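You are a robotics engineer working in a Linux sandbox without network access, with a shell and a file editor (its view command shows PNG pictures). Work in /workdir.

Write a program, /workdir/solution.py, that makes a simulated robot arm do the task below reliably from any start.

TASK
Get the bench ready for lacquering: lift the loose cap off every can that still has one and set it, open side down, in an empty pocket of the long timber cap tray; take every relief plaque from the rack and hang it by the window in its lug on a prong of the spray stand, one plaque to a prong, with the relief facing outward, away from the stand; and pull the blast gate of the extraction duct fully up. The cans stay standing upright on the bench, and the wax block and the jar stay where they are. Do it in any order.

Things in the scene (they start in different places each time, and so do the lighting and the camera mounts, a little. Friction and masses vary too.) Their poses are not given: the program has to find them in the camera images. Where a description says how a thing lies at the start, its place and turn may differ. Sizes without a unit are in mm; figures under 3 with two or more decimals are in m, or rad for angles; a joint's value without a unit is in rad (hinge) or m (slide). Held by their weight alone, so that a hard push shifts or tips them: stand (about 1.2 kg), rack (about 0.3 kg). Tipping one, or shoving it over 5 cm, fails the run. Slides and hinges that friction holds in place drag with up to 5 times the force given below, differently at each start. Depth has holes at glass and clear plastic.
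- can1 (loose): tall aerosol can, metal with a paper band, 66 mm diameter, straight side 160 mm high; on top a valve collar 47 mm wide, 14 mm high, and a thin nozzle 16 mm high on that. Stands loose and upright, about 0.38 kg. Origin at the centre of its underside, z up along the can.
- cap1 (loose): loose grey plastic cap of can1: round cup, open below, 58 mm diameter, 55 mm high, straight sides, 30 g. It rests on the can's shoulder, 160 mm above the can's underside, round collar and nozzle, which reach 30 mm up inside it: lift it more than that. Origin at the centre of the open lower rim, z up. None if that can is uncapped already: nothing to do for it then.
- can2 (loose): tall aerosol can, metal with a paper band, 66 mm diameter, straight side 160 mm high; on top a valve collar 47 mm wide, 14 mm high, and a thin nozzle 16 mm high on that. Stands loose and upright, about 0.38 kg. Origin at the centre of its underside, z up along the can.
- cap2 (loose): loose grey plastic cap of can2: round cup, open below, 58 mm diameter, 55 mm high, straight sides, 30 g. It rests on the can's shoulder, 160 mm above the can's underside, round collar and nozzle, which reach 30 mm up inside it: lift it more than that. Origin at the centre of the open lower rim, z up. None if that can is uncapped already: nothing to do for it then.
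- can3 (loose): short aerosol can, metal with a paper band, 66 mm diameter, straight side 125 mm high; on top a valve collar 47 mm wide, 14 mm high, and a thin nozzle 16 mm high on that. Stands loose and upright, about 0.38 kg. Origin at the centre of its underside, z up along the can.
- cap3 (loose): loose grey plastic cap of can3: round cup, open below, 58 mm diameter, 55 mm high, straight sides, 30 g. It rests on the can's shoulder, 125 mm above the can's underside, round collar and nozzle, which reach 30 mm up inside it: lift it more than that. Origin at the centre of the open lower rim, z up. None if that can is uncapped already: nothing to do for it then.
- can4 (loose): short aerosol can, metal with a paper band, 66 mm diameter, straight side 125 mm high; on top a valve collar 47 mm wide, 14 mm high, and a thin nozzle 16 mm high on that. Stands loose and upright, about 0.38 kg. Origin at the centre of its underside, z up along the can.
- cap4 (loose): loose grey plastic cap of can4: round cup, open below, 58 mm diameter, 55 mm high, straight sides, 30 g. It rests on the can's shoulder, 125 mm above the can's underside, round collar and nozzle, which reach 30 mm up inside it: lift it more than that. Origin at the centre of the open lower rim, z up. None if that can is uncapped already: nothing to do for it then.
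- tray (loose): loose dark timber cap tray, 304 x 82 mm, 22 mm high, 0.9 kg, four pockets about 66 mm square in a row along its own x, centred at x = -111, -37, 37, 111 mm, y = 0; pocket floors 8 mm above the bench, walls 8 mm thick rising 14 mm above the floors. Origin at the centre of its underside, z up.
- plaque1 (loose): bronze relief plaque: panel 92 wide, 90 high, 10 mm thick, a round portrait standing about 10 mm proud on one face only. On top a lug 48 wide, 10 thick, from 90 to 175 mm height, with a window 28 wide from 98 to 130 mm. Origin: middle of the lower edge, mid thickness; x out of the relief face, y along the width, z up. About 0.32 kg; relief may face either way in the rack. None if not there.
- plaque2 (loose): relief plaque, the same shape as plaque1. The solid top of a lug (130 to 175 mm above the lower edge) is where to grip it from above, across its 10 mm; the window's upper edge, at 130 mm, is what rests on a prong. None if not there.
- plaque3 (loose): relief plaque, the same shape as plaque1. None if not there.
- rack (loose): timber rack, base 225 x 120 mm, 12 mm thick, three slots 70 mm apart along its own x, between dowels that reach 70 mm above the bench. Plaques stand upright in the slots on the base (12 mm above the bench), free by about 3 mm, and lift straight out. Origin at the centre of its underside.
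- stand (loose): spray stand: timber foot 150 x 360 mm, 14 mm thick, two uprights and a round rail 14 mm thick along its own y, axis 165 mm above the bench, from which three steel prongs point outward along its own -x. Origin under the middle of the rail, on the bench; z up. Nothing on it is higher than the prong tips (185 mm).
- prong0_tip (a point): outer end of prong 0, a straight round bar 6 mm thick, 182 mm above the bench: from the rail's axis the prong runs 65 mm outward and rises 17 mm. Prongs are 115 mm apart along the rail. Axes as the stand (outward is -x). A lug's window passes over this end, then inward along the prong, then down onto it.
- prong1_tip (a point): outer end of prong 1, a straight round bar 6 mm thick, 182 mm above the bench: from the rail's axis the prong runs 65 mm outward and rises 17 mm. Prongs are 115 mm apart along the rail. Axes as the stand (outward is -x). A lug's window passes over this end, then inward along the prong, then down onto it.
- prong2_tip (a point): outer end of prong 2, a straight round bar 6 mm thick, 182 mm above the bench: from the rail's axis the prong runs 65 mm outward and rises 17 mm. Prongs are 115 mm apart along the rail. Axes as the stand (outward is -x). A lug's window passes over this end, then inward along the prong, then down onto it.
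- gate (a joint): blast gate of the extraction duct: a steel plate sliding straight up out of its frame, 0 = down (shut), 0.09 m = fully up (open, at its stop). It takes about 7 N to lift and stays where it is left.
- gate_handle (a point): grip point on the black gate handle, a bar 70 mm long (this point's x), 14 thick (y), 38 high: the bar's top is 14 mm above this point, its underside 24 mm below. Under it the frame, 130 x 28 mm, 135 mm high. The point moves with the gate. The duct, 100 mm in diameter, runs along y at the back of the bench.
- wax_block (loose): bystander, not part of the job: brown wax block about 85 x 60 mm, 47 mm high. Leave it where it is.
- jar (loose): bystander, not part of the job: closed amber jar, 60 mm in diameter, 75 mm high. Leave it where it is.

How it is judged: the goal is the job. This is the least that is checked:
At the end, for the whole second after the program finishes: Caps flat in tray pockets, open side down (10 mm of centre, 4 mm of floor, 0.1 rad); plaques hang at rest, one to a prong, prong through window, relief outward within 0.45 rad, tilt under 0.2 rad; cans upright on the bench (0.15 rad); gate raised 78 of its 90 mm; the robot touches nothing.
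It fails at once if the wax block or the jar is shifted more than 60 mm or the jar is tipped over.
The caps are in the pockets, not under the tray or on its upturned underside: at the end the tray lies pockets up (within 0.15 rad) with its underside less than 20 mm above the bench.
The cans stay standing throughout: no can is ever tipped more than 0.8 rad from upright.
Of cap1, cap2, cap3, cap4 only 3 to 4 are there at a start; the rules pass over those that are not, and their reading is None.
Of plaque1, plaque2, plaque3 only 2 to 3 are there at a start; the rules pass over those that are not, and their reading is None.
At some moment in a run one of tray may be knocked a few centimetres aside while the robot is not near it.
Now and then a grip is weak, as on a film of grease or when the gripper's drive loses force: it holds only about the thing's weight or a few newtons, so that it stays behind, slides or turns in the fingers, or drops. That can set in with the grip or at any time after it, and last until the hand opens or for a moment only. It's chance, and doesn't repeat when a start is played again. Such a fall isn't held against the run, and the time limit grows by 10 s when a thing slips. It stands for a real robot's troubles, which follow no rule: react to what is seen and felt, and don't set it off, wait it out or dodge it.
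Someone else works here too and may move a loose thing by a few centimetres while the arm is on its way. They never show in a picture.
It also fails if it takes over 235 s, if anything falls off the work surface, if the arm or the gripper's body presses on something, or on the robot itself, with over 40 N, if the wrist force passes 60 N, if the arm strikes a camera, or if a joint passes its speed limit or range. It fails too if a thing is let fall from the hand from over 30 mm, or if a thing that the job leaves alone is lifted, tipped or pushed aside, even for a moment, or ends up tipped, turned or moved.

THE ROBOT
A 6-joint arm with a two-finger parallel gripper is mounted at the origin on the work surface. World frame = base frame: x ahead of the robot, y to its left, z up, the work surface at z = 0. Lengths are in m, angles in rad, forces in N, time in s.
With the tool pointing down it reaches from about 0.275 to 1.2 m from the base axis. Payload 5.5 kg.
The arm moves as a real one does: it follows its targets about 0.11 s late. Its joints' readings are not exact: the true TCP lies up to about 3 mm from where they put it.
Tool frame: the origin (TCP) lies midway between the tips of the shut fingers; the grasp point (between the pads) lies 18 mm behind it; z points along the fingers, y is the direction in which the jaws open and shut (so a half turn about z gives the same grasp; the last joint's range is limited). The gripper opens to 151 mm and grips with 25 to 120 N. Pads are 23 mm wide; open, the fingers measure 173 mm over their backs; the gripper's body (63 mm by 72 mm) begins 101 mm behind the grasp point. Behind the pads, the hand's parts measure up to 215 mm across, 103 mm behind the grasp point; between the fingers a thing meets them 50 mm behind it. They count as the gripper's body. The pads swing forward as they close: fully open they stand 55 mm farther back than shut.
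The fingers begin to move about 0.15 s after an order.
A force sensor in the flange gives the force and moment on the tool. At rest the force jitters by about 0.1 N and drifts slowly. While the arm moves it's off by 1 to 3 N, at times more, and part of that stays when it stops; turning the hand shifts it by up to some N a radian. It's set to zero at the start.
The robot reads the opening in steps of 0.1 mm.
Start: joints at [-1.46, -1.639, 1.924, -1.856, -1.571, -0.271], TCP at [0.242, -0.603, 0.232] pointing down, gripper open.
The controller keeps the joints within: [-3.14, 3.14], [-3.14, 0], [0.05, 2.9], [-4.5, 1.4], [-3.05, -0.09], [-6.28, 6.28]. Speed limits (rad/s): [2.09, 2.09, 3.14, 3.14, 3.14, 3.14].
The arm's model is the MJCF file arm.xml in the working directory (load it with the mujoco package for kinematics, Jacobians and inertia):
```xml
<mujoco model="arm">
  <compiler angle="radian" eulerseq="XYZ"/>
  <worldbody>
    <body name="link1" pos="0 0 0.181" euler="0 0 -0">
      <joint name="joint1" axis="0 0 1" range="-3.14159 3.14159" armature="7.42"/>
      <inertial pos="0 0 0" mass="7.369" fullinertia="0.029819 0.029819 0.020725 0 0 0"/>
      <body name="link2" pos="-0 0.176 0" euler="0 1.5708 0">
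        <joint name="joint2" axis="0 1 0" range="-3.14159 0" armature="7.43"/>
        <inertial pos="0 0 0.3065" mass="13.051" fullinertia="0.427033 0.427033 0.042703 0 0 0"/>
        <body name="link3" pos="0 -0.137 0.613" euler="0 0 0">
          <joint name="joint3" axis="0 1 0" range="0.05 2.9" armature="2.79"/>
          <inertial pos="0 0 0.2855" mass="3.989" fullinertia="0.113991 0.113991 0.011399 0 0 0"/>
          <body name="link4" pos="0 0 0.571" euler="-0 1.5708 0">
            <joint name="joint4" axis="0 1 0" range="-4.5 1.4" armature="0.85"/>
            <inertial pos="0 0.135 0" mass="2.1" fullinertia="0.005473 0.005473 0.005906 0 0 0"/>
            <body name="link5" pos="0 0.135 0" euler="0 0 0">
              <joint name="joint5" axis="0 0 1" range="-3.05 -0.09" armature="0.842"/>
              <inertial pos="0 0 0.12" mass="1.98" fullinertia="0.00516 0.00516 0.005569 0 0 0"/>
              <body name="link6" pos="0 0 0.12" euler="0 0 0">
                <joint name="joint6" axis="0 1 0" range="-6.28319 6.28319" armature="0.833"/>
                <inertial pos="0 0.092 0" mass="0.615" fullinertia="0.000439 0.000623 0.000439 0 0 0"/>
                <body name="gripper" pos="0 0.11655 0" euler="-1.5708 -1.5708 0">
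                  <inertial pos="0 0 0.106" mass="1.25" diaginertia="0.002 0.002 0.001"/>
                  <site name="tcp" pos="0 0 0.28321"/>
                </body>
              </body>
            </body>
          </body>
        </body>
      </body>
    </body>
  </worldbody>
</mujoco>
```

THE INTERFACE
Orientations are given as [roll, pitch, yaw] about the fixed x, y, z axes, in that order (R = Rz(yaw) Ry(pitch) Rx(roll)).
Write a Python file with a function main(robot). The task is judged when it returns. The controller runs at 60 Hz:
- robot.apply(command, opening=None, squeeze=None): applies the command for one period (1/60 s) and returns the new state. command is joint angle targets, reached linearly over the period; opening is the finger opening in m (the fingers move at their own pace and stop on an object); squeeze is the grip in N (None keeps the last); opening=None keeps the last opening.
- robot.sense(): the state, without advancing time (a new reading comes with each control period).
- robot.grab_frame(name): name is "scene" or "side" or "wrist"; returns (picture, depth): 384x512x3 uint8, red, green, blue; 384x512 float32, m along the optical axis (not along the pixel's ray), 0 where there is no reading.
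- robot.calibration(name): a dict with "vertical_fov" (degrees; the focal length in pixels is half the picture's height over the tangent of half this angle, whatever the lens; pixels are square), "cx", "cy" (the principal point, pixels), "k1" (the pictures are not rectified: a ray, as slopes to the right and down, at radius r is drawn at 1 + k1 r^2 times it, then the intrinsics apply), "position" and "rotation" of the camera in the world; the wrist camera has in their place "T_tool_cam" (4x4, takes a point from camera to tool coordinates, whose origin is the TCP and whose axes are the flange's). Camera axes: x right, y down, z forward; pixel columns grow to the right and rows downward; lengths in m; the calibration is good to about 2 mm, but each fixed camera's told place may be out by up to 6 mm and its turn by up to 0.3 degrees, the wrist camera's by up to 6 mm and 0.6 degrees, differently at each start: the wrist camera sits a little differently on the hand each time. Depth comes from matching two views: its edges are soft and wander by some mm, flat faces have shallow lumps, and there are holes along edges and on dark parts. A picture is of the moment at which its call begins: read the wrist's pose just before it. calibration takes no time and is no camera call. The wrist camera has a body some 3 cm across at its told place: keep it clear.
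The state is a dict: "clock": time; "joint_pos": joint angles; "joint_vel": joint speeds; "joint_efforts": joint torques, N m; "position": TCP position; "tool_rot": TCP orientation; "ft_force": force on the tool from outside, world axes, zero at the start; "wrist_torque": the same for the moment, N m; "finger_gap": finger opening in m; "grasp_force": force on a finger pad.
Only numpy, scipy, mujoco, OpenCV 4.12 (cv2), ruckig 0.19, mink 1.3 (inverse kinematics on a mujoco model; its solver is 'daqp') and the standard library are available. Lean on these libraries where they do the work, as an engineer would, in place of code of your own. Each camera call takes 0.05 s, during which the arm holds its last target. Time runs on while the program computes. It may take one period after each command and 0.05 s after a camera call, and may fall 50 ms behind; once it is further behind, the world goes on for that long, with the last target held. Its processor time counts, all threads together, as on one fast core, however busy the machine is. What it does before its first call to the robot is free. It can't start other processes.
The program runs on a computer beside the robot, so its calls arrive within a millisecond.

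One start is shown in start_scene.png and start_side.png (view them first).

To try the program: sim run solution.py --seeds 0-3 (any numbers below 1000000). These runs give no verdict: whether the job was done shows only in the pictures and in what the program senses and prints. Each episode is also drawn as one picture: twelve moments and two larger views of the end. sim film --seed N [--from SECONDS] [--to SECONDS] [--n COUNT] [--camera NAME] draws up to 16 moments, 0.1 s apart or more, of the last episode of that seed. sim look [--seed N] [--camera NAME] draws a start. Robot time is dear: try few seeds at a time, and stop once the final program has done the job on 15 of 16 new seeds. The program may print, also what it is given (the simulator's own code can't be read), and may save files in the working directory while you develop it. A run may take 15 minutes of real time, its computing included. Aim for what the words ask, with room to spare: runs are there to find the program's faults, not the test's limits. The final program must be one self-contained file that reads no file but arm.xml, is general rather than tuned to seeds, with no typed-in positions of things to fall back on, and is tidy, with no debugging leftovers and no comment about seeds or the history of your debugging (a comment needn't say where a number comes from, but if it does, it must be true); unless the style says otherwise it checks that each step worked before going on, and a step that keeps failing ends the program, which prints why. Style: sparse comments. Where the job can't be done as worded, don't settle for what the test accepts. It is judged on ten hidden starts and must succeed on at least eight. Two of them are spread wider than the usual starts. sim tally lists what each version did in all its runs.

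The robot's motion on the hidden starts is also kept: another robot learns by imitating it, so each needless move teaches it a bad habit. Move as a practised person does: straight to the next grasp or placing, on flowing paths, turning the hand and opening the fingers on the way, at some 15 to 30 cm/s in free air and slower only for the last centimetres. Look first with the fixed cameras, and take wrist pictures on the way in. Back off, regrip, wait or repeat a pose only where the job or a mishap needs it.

```bash
cd /workdir; ls -la; cat arm.xml | head -5; sim --help; nproc; python -V
```

View /workdir/start_scene.png

View /workdir/start_side.png

```text
total 576
drwxr-xr-x  3 agent agent   4096 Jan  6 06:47 .
drwxr-xr-x 23 root  root    4096 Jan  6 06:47 ..
-rw-r--r--  1 agent agent   1917 Jan  1  1970 arm.xml
drwxr-xr-x  2 agent agent   4096 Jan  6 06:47 pics
-rw-r--r--  1 agent agent 269783 Jan  1  1970 start_scene.png
-rw-r--r--  1 agent agent 299671 Jan  1  1970 start_side.png
<mujoco model="arm">
  <compiler angle="radian" eulerseq="XYZ"/>
  <worldbody>
    <body name="link1" pos="0 0 0.181" euler="0 0 -0">
      <joint name="joint1" axis="0 0 1" range="-3.14159 3.14159" armature="7.42"/>
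usage: sim [-h] {run,look,film,tally} ...

positional arguments:
  {run,look,film,tally}

options:
  -h, --help            show this help message and exit
4
Python 3.13.15
```

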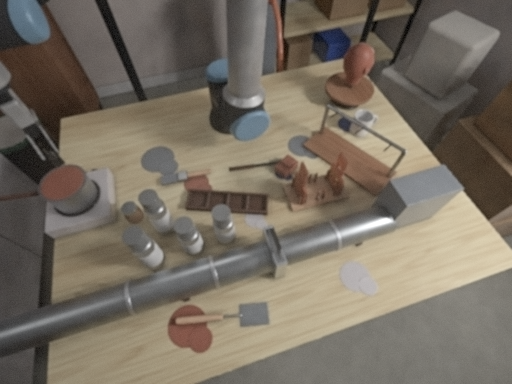

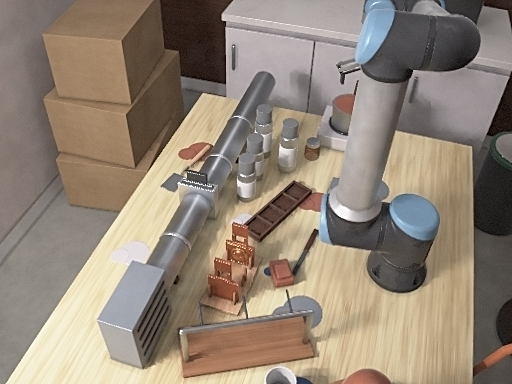

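```bash
cd /workdir; for c in run look film tally; do sim $c --help; done; ls pics; sim tally; python -c "import matplotlib" ; pip list 2>/dev/null
```

```text
usage: sim run [-h] [--seeds SEEDS] [--film] program

positional arguments:
  program

options:
  -h, --help     show this help message and exit
  --seeds SEEDS
  --film
usage: sim look [-h] [--seed SEED] [--camera CAMERA]

options:
  -h, --help       show this help message and exit
  --seed SEED
  --camera CAMERA
usage: sim film [-h] [--seed SEED] [--from START] [--to STOP] [--n N]
                [--camera CAMERA]

options:
  -h, --help       show this help message and exit
  --seed SEED
  --from START
  --to STOP
  --n N
  --camera CAMERA
usage: sim tally [-h] [program]

positional arguments:
  program

options:
  -h, --help  show this help message and exit
no runs yet
Traceback (most recent call last):
  File "<string>", line 1, in <module>
    import matplotlib
ModuleNotFoundError: No module named 'matplotlib'
```

```bash
cd /workdir; mkdir -p data; cat > cap.py <<'E'
import pickle,time,os,numpy as np
def main(robot):
    d={'state':robot.sense()}
    for n in ['scene','side','wrist']:
        d[n]=[robot.grab_frame(n) for _ in range(3)]
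        d[n+'_cal']=robot.calibration(n)
    fn='data/c_%d.pkl'%time.time_ns()
    pickle.dump(d,open(fn,'wb'))
    print(fn,d['state'],[d[n+'_cal'] for n in ['scene','side','wrist']])
E
time sim run cap.py --seeds 0-1; ls data pics
```

```text
seed 0: ran (1.81 s, 0.06 s of it while the program computed)
  peaks (forces smoothed over 0.04 s; joint_speed as a share of its limit): {'wrist_N': 0.04, 'joint_speed': 0.0}
  printed:
    data/c_1799218106089538626.pkl {'clock': 0.0, 'joint_pos': array([-1.4600016 , -1.63870064,  1.9242028 , -1.85629957, -1.57079863,
           -0.27100406]), 'joint_vel': array([ 0.000628  , -0.00036588, -0.00059564, -0.0002291 , -0.00056461,
           -0.0003342 ]), 'joint_efforts': array([ 3.78604838e-02, -4.03830512e+01, -4.71445943e+01, -4.56654597e+00,
            3.16959548e-03,  1.94052918e-02]), 'position': array([ 0.24218031, -0.60321433,  0.23200935]), 'tool_rot': array([ 3.14159014e+00, -4.27414103e-07, -1.18899754e+00]), 'ft_force': array([0., 0., 0.]), 'wrist_torque': array([-4.26050118e-05, -5.99466128e-04,  3.62623295e-04]), 'grasp_force': 0.0, 'finger_gap': 0.150792} [{'vertical_fov': 67.28457306339793, 'cx': 252.3971724006417, 'cy': 191.31157069517303, 'k1': 0.001679979625392266, 'position': array([ 0.95114685, -0.16927251,  0.97517115]), 'rotation': array([-2.6284227 , -0.00432907,  1.34359834])}, {'vertical_fov': 41.239617212112584, 'cx': 249.41537691124034, 'cy': 194.34608302731903, 'k1': -0.1029685886669101, 'position': array([0.18137563, 1.07847201, 1.26691383]), 'rotation': array([-2.33658831, -0.01468264, -2.86039806])}, {'vertical_fov': 55.49013873618739, 'cx': 258.66180179973634, 'cy': 189.93467578051875, 'k1': -0.0763867294929619, 'T_tool_cam': array([[-2.85003150e-04, -9.51668990e-01, -3.07125468e-01,
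             8.28875844e-02],
           [ 9.99999901e-01, -1.66248599e-04, -4.12826348e-04,
             1.32639752e-02],
           [ 3.41814855e-04, -3.07125555e-01,  9.51668943e-01,
            -2.23478496e-01],
           [ 0.00000000e+00,  0.00000000e+00,  0.00000000e+00,
             1.00000000e+00]])}]
seed 1: ran (1.75 s)
  peaks (forces smoothed over 0.04 s; joint_speed as a share of its limit): {'wrist_N': 0.04, 'joint_speed': 0.0}
  printed:
    data/c_1799218106271515866.pkl {'clock': 0.0, 'joint_pos': array([-1.45999973, -1.63869893,  1.9242002 , -1.85630143, -1.57079811,
           -0.27099912]), 'joint_vel': array([ 1.51172482e-04, -2.97517212e-05, -4.93943920e-04,  2.91862281e-05,
            7.62266652e-04,  2.67452210e-04]), 'joint_efforts': array([ 4.83958308e-02, -4.04467584e+01, -4.71205489e+01, -4.55933106e+00,
            5.68553789e-02,  4.52140106e-02]), 'position': array([ 0.2421819 , -0.60321614,  0.23201024]), 'tool_rot': array([ 3.14158991e+00, -3.22347667e-06, -1.18900062e+00]), 'ft_force': array([0., 0., 0.]), 'wrist_torque': array([0.00694815, 0.00463184, 0.00261814]), 'grasp_force': 0.0, 'finger_gap': 0.150792} [{'vertical_fov': 67.28457306339793, 'cx': 252.3971724006417, 'cy': 191.31157069517303, 'k1': 0.001679979625392266, 'position': array([ 0.95394028, -0.19068628,  0.93679658]), 'rotation': array([-2.60331573, -0.00647707,  1.28547506])}, {'vertical_fov': 41.239617212112584, 'cx': 249.41537691124034, 'cy': 194.34608302731903, 'k1': -0.1029685886669101, 'position': array([0.18094233, 1.09280092, 1.28133218]), 'rotation': array([-2.3402906 ,  0.01554631, -2.89265217])}, {'vertical_fov': 55.49013873618739, 'cx': 258.66180179973634, 'cy': 189.93467578051875, 'k1': -0.0763867294929619, 'T_tool_cam': array([[-2.85003150e-04, -9.51668990e-01, -3.07125468e-01,
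             8.28874654e-02],
           [ 9.99999901e-01, -1.66248599e-04, -4.12826348e-04,
             1.32657339e-02],
           [ 3.41814855e-04, -3.07125555e-01,  9.51668943e-01,
            -2.23479513e-01],
           [ 0.00000000e+00,  0.00000000e+00,  0.00000000e+00,
             1.00000000e+00]])}]
2 run
data:
c_1799218106089538626.pkl
c_1799218106271515866.pkl

pics:

real	0m7.078s
user	0m0.032s
sys	0m0.000s
```

```bash
cd /workdir; sed -i 's/^    print(fn.*/    print(fn)/' cap.py; sim run cap.py --seeds 2-15 | grep -c ran; i=0; for f in $(ls data/c_*|sort); do mv $f data/s$i.pkl; i=$((i+1)); done; ls data
cat > lib.py <<'E'
import pickle,numpy as np,cv2
from scipy.spatial.transform import Rotation as Rot
def load(i): return pickle.load(open(f'data/s{i}.pkl','rb'))
def rays(c):
    f=192/np.tan(np.radians(c['vertical_fov'])/2)
    u,v=np.meshgrid(np.arange(512),np.arange(384))
    d=np.stack([(u-c['cx'])/f,(v-c['cy'])/f],-1); r=d.copy()
    for _ in range(10): r=d/(1+c['k1']*(r**2).sum(-1,keepdims=True))
    return np.concatenate([r,np.ones((384,512,1))],-1)
def cloud(c,dep):
    R=Rot.from_euler('xyz',c['rotation']).as_matrix()
    return (rays(c)*dep[...,None])@R.T+c['position']
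def topview(P,C,res=.002,x0=-.1,x1=1.0,y0=-.7,y1=.7):
    H=int((x1-x0)/res);W=int((y1-y0)/res)
    i=((x1-P[:,0])/res).astype(int);j=((y1-P[:,1])/res).astype(int)
    ok=(i>=0)&(i<H)&(j>=0)&(j<W)&(P[:,2]<.3)
    o=np.argsort(P[ok,2]);im=np.zeros((H,W,3),np.uint8)
    im[i[ok][o],j[ok][o]]=C[ok][o];return im
def zc(z,lo=-.01,hi=.24): return cv2.applyColorMap(np.clip((z-lo)/(hi-lo)*255,0,255).astype(np.uint8).reshape(-1,1),cv2.COLORMAP_TURBO).reshape(z.shape+(3,))
E
python - <<'E'
from lib import *
for n in ['scene','side']:
    ims=[load(i)[n][0][0][...,::-1] for i in range(12)]
    cv2.imwrite(f'pics/all_{n}.png',np.vstack([np.hstack(ims[k*4:k*4+4]) for k in range(3)]))
d=load(0);rows=[]
for n in ['scene','side']:
    P=cloud(d[n+'_cal'],d[n][0][1]);z=zc(P[...,2]);z[d[n][0][1]==0]=0
    rows.append(np.hstack([cv2.resize(d[n][0][0][...,::-1],None,fx=2,fy=2,interpolation=cv2.INTER_CUBIC),cv2.resize(z,None,fx=2,fy=2,interpolation=0)]))
cv2.imwrite('pics/a.png',np.vstack(rows))
E
```

View /workdir/pics/all_scene.png

View /workdir/pics/all_side.png

View /workdir/pics/a.png

```text
14
s0.pkl
s1.pkl
s10.pkl
s11.pkl
s12.pkl
s13.pkl
s14.pkl
s15.pkl
s2.pkl
s3.pkl
s4.pkl
s5.pkl
s6.pkl
s7.pkl
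s8.pkl
s9.pkl
```

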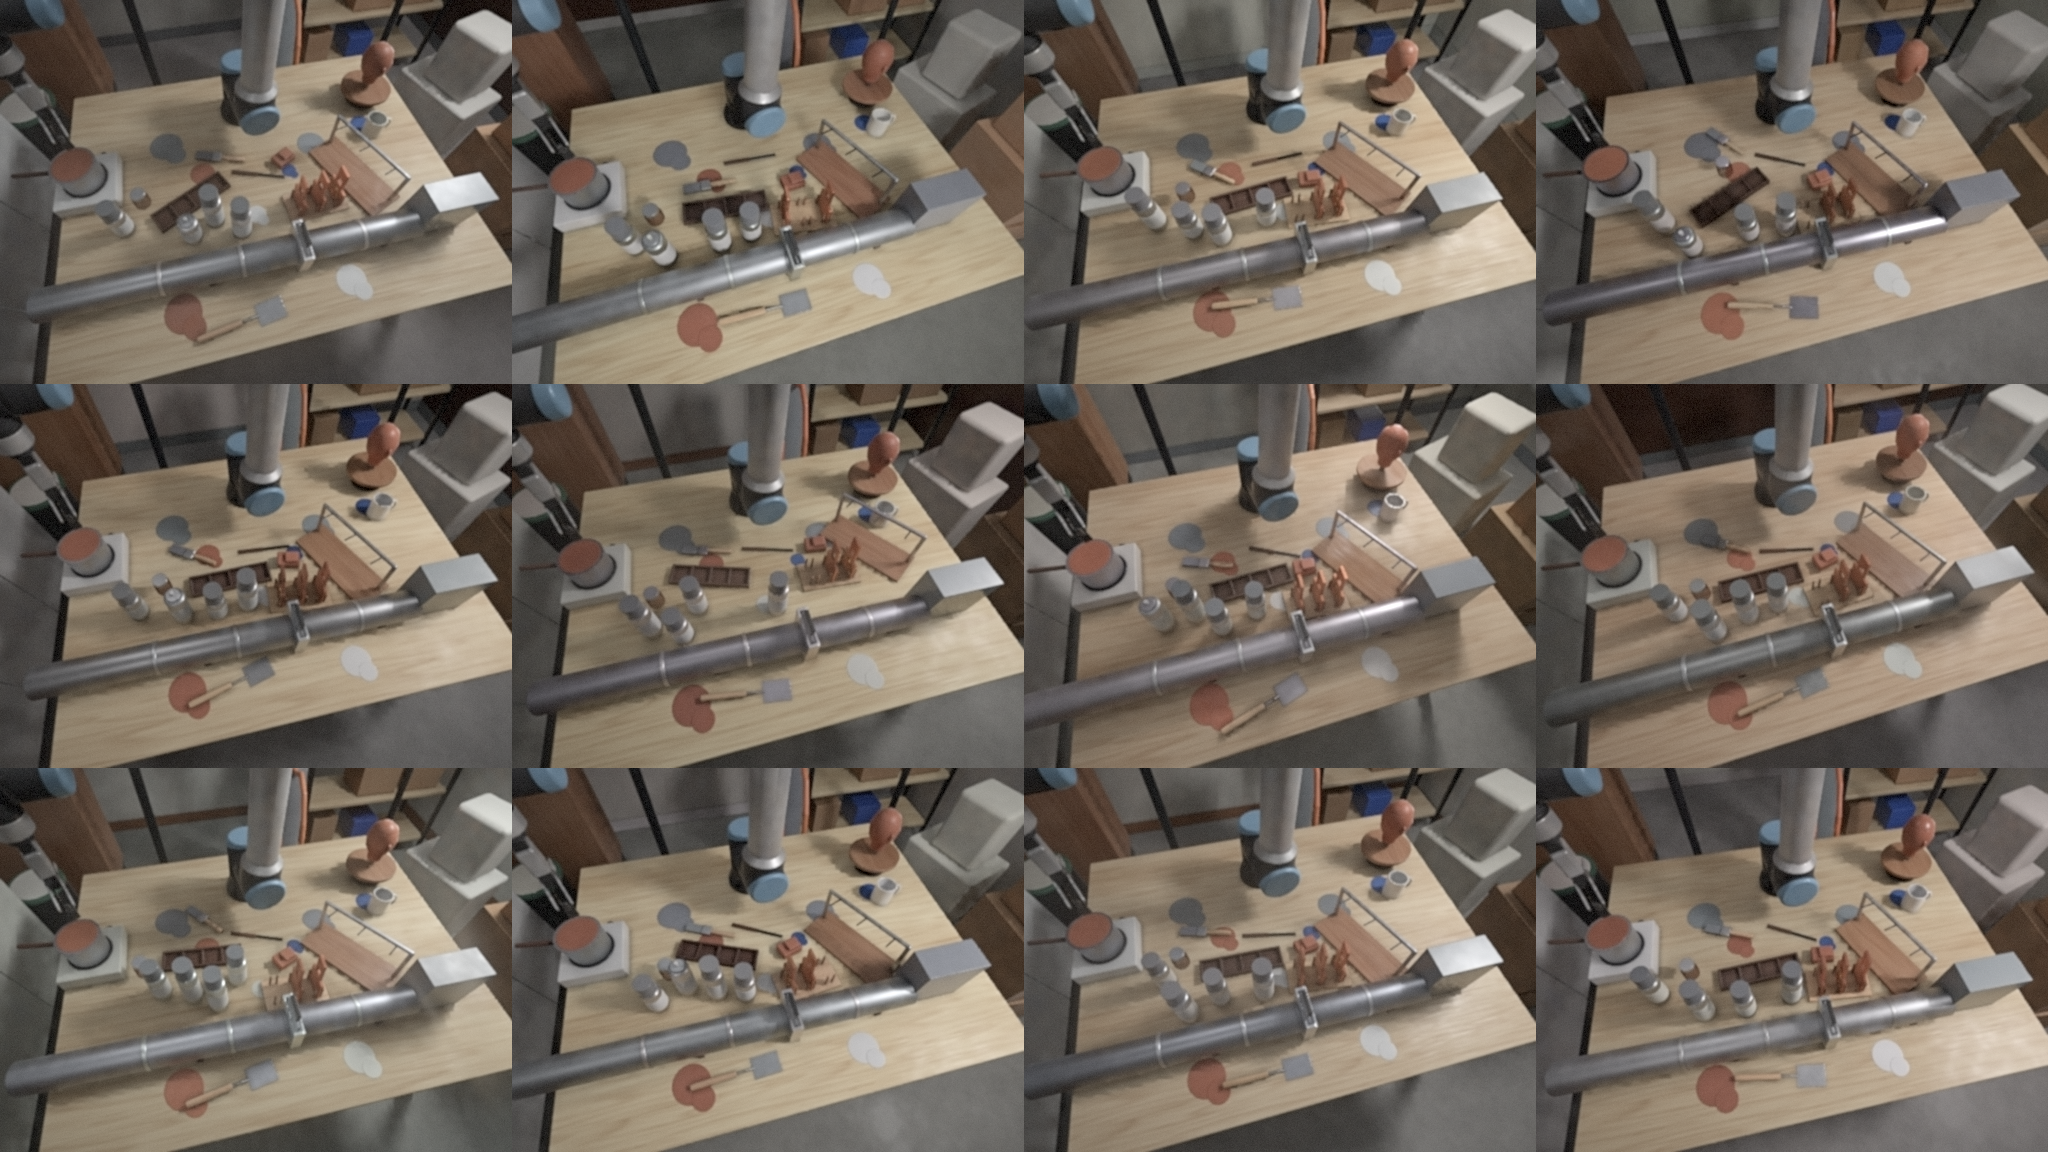

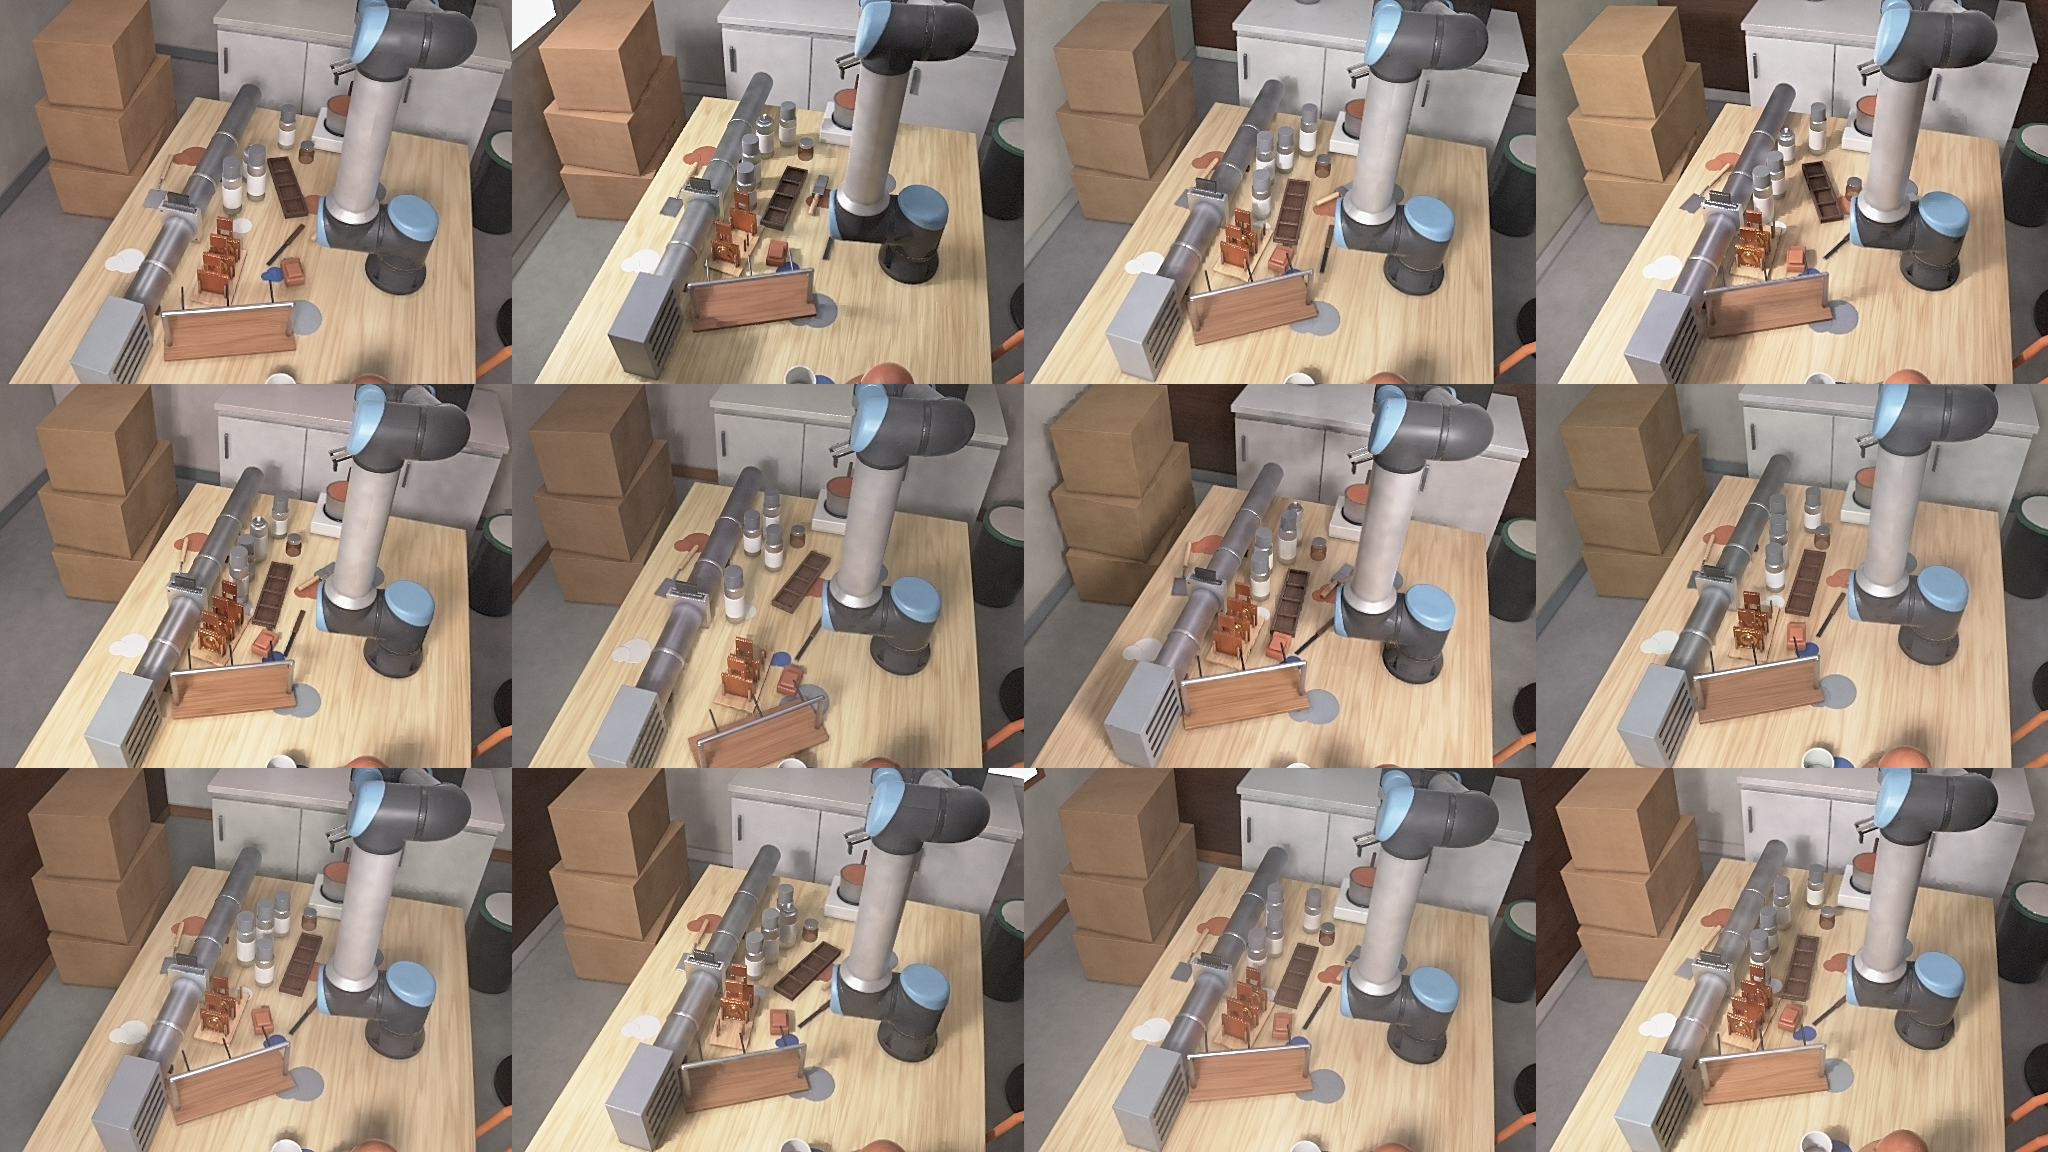

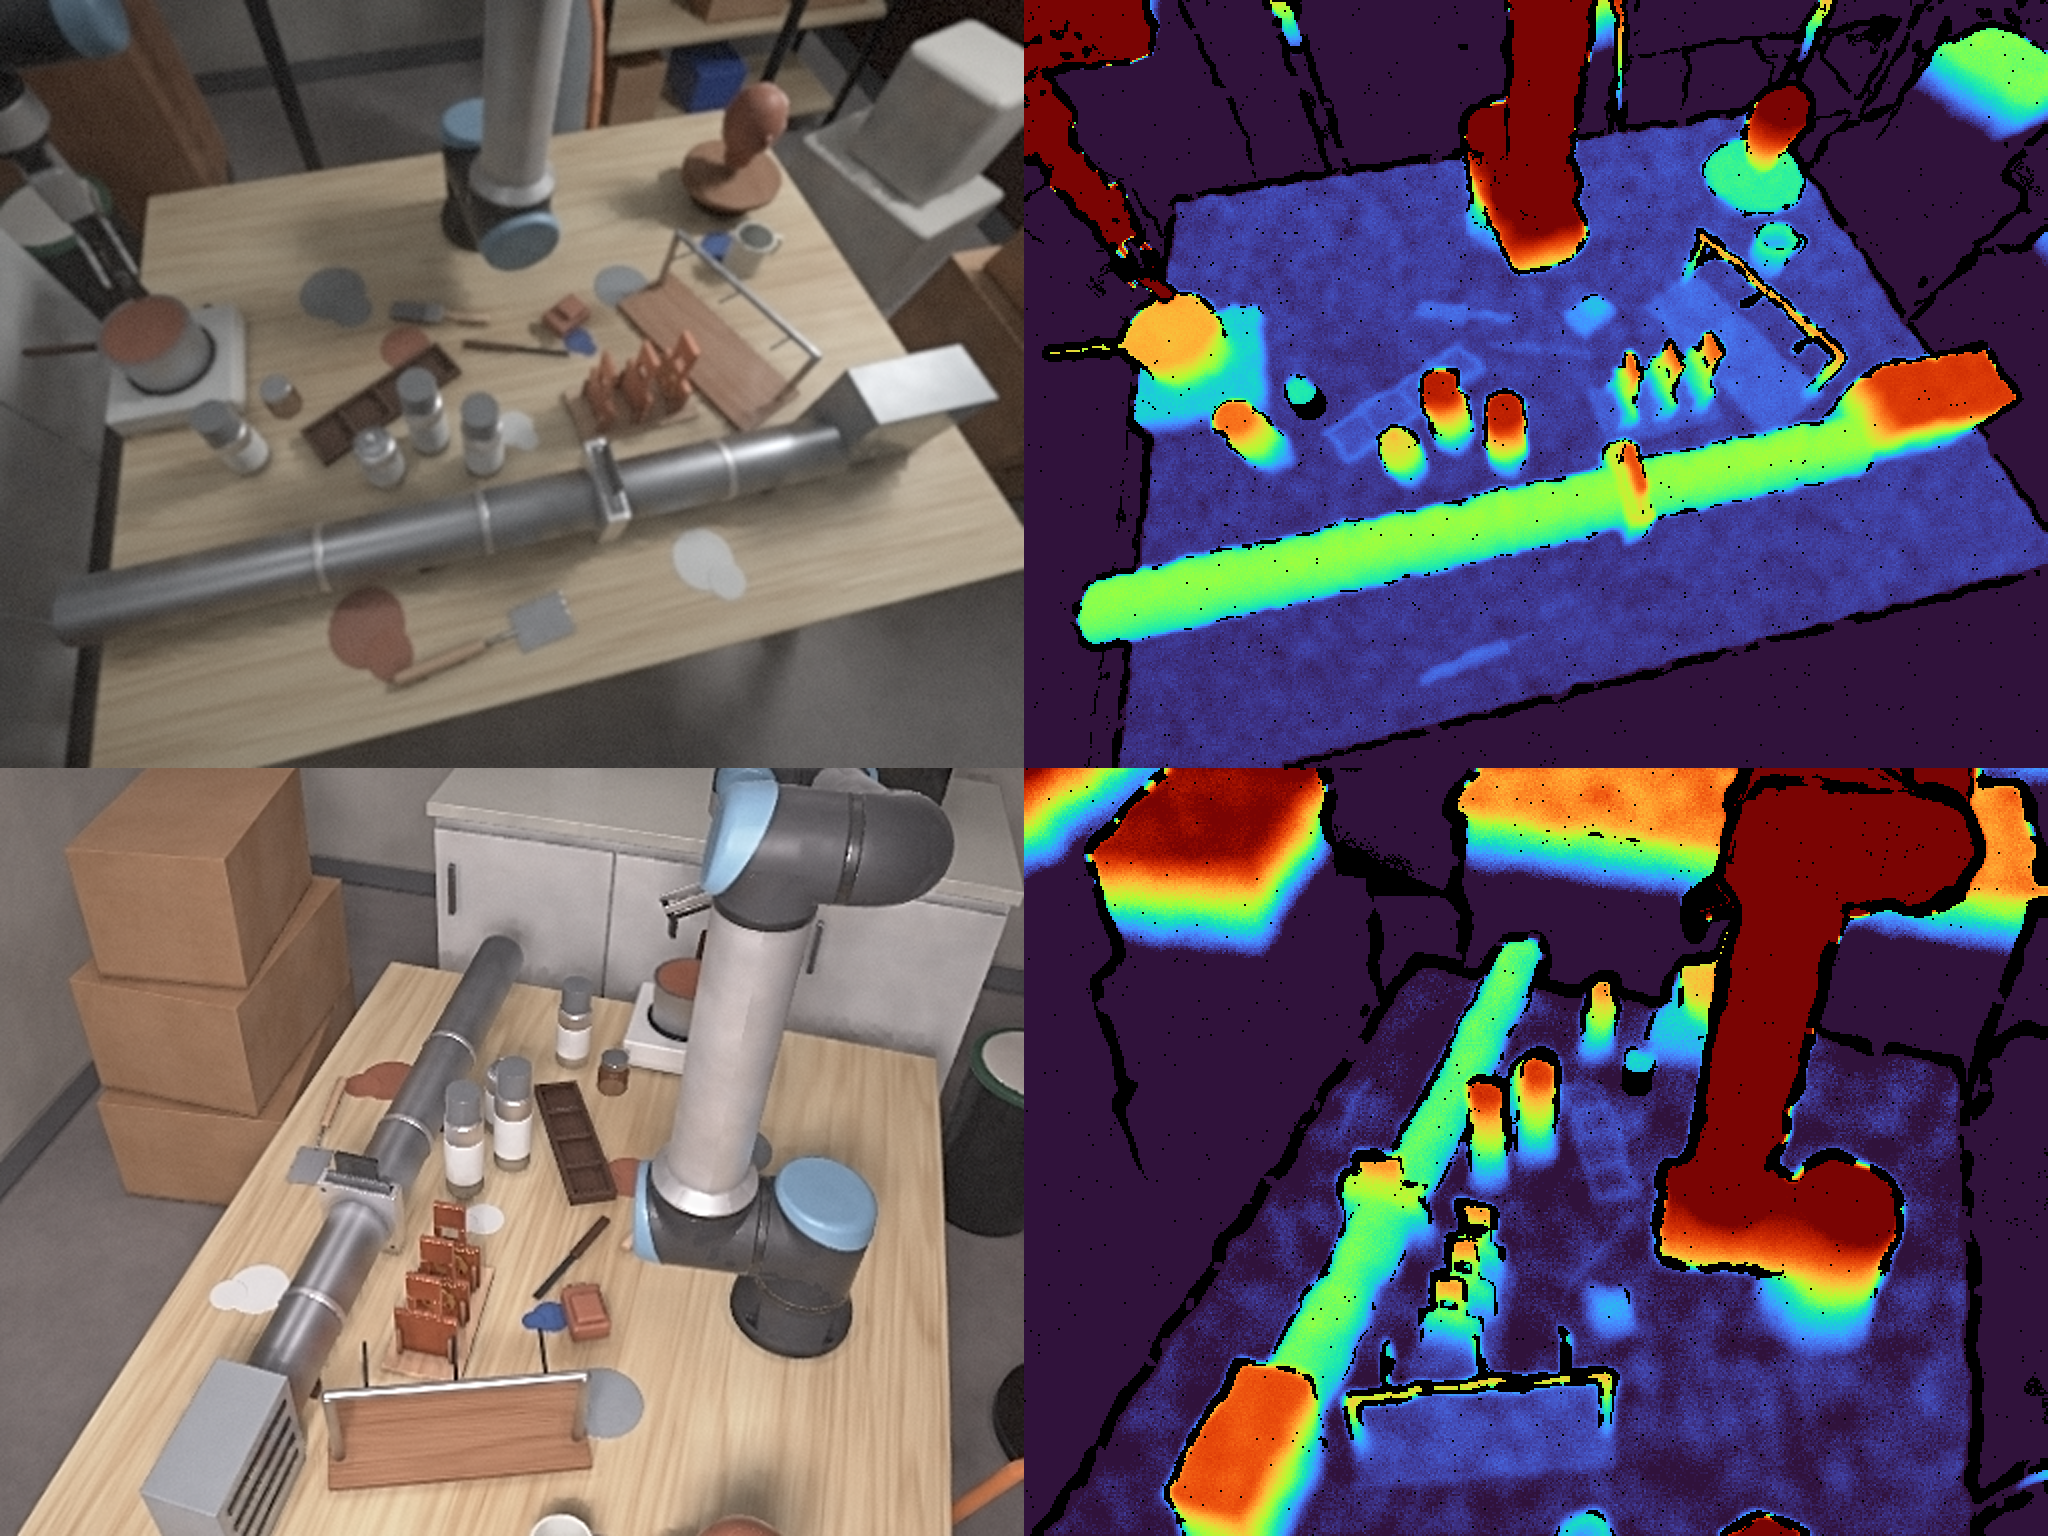

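```bash
cd /workdir; python - <<'E'
from lib import *
ims=[]
for i in range(16):
    d=load(i);Ps=[]
    for n in ['scene','side']:
        dep=d[n][0][1];P=cloud(d[n+'_cal'],dep);Ps.append(P[dep>0])
        Q=Ps[-1];m=(abs(Q[:,2])<.015)&(Q[:,0]>0)&(Q[:,0]<.9)&(abs(Q[:,1])<.6);A=np.c_[Q[m,:2],np.ones(m.sum())];c=np.linalg.lstsq(A,Q[m,2])[0]
        print(i,n,c.round(4),np.std(A@c-Q[m,2]).round(4),np.std((d[n][0][1]-d[n][1][1])[(dep>0)&(d[n][1][1]>0)&(abs(P[...,2])<.01)]))
    P=np.vstack(Ps);im=topview(P,zc(P[:,2]),res=.003,x0=.0,x1=.9,y0=-.7,y1=.8)
    im=cv2.dilate(im,np.ones((1,1)))
    for x in np.arange(0,.9,.1): cv2.line(im,(0,int((.9-x)/.003)),(8,int((.9-x)/.003)),(255,255,255))
    for y in np.arange(-.7,.8,.1): cv2.line(im,(int((.8-y)/.003),0),(int((.8-y)/.003),8),(255,255,255))
    ims.append(im)
cv2.imwrite('pics/a.png',np.vstack([np.hstack(ims[k*4:k*4+4]) for k in range(4)]))
E
```

View /workdir/pics/a.png

```text
0 scene [-0.004   0.0035  0.0067] 0.0031 0.0035688411
0 side [-0.003   0.0022 -0.0012] 0.0066 0.0072070896
1 scene [-0.0004  0.0047 -0.0032] 0.0053 0.0036256318
1 side [ 0.0002 -0.0033 -0.003 ] 0.0069 0.0076969005
2 scene [ 0.0008 -0.0003  0.0007] 0.0046 0.003881307
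2 side [ 0.0024 -0.0057  0.0033] 0.0054 0.0073389504
3 scene [-0.0036 -0.0006  0.0007] 0.0049 0.0037722853
3 side [ 0.0014 -0.0008  0.0003] 0.0058 0.007368458
4 scene [0.0001 0.0054 0.0027] 0.0035 0.0037188951
4 side [ 0.0041  0.0009 -0.0021] 0.0063 0.00735557
5 scene [-0.0026  0.0015  0.0076] 0.0028 0.00379848
5 side [-0.0041  0.0037 -0.0015] 0.0066 0.0072717466
6 scene [0.0019 0.0009 0.0024] 0.0035 0.0039309803
6 side [ 0.0057 -0.0012 -0.0022] 0.0062 0.0073998175
7 scene [-0.0039  0.0028  0.0007] 0.0049 0.0036544811
7 side [ 0.0033 -0.0016 -0.0048] 0.0067 0.0071452945
8 scene [ 0.0009 -0.0011 -0.0015] 0.0049 0.0037157282
8 side [-0.0022 -0.0021  0.0063] 0.0049 0.0073468
9 scene [-0.0001  0.0057  0.0008] 0.0044 0.0037074392
9 side [ 0.0008 -0.001  -0.006 ] 0.0069 0.00791332
10 scene [0.0025 0.0023 0.0005] 0.0041 0.0036756245
10 side [-0.0021  0.0029  0.0031] 0.0056 0.007935176
11 scene [-0.0028 -0.0003  0.005 ] 0.0036 0.0036978172
11 side [0.002  0.0007 0.001 ] 0.0057 0.0071625984
12 scene [ 0.0025  0.0005 -0.0072] 0.0056 0.0036538304
12 side [ 0.0024 -0.0005  0.0025] 0.0055 0.007530371
13 scene [ 0.0019  0.0005 -0.0004] 0.0045 0.0038324103
13 side [-0.0032 -0.0004  0.0018] 0.0063 0.007437627
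14 scene [0.0004 0.0045 0.0024] 0.0037 0.0037634717
14 side [ 0.0004 -0.0017  0.0017] 0.0058 0.0074494225
15 scene [-0.0011  0.0061 -0.0004] 0.0048 0.0036914167
15 side [-0.003   0.0015  0.0002] 0.0066 0.0076290565
```

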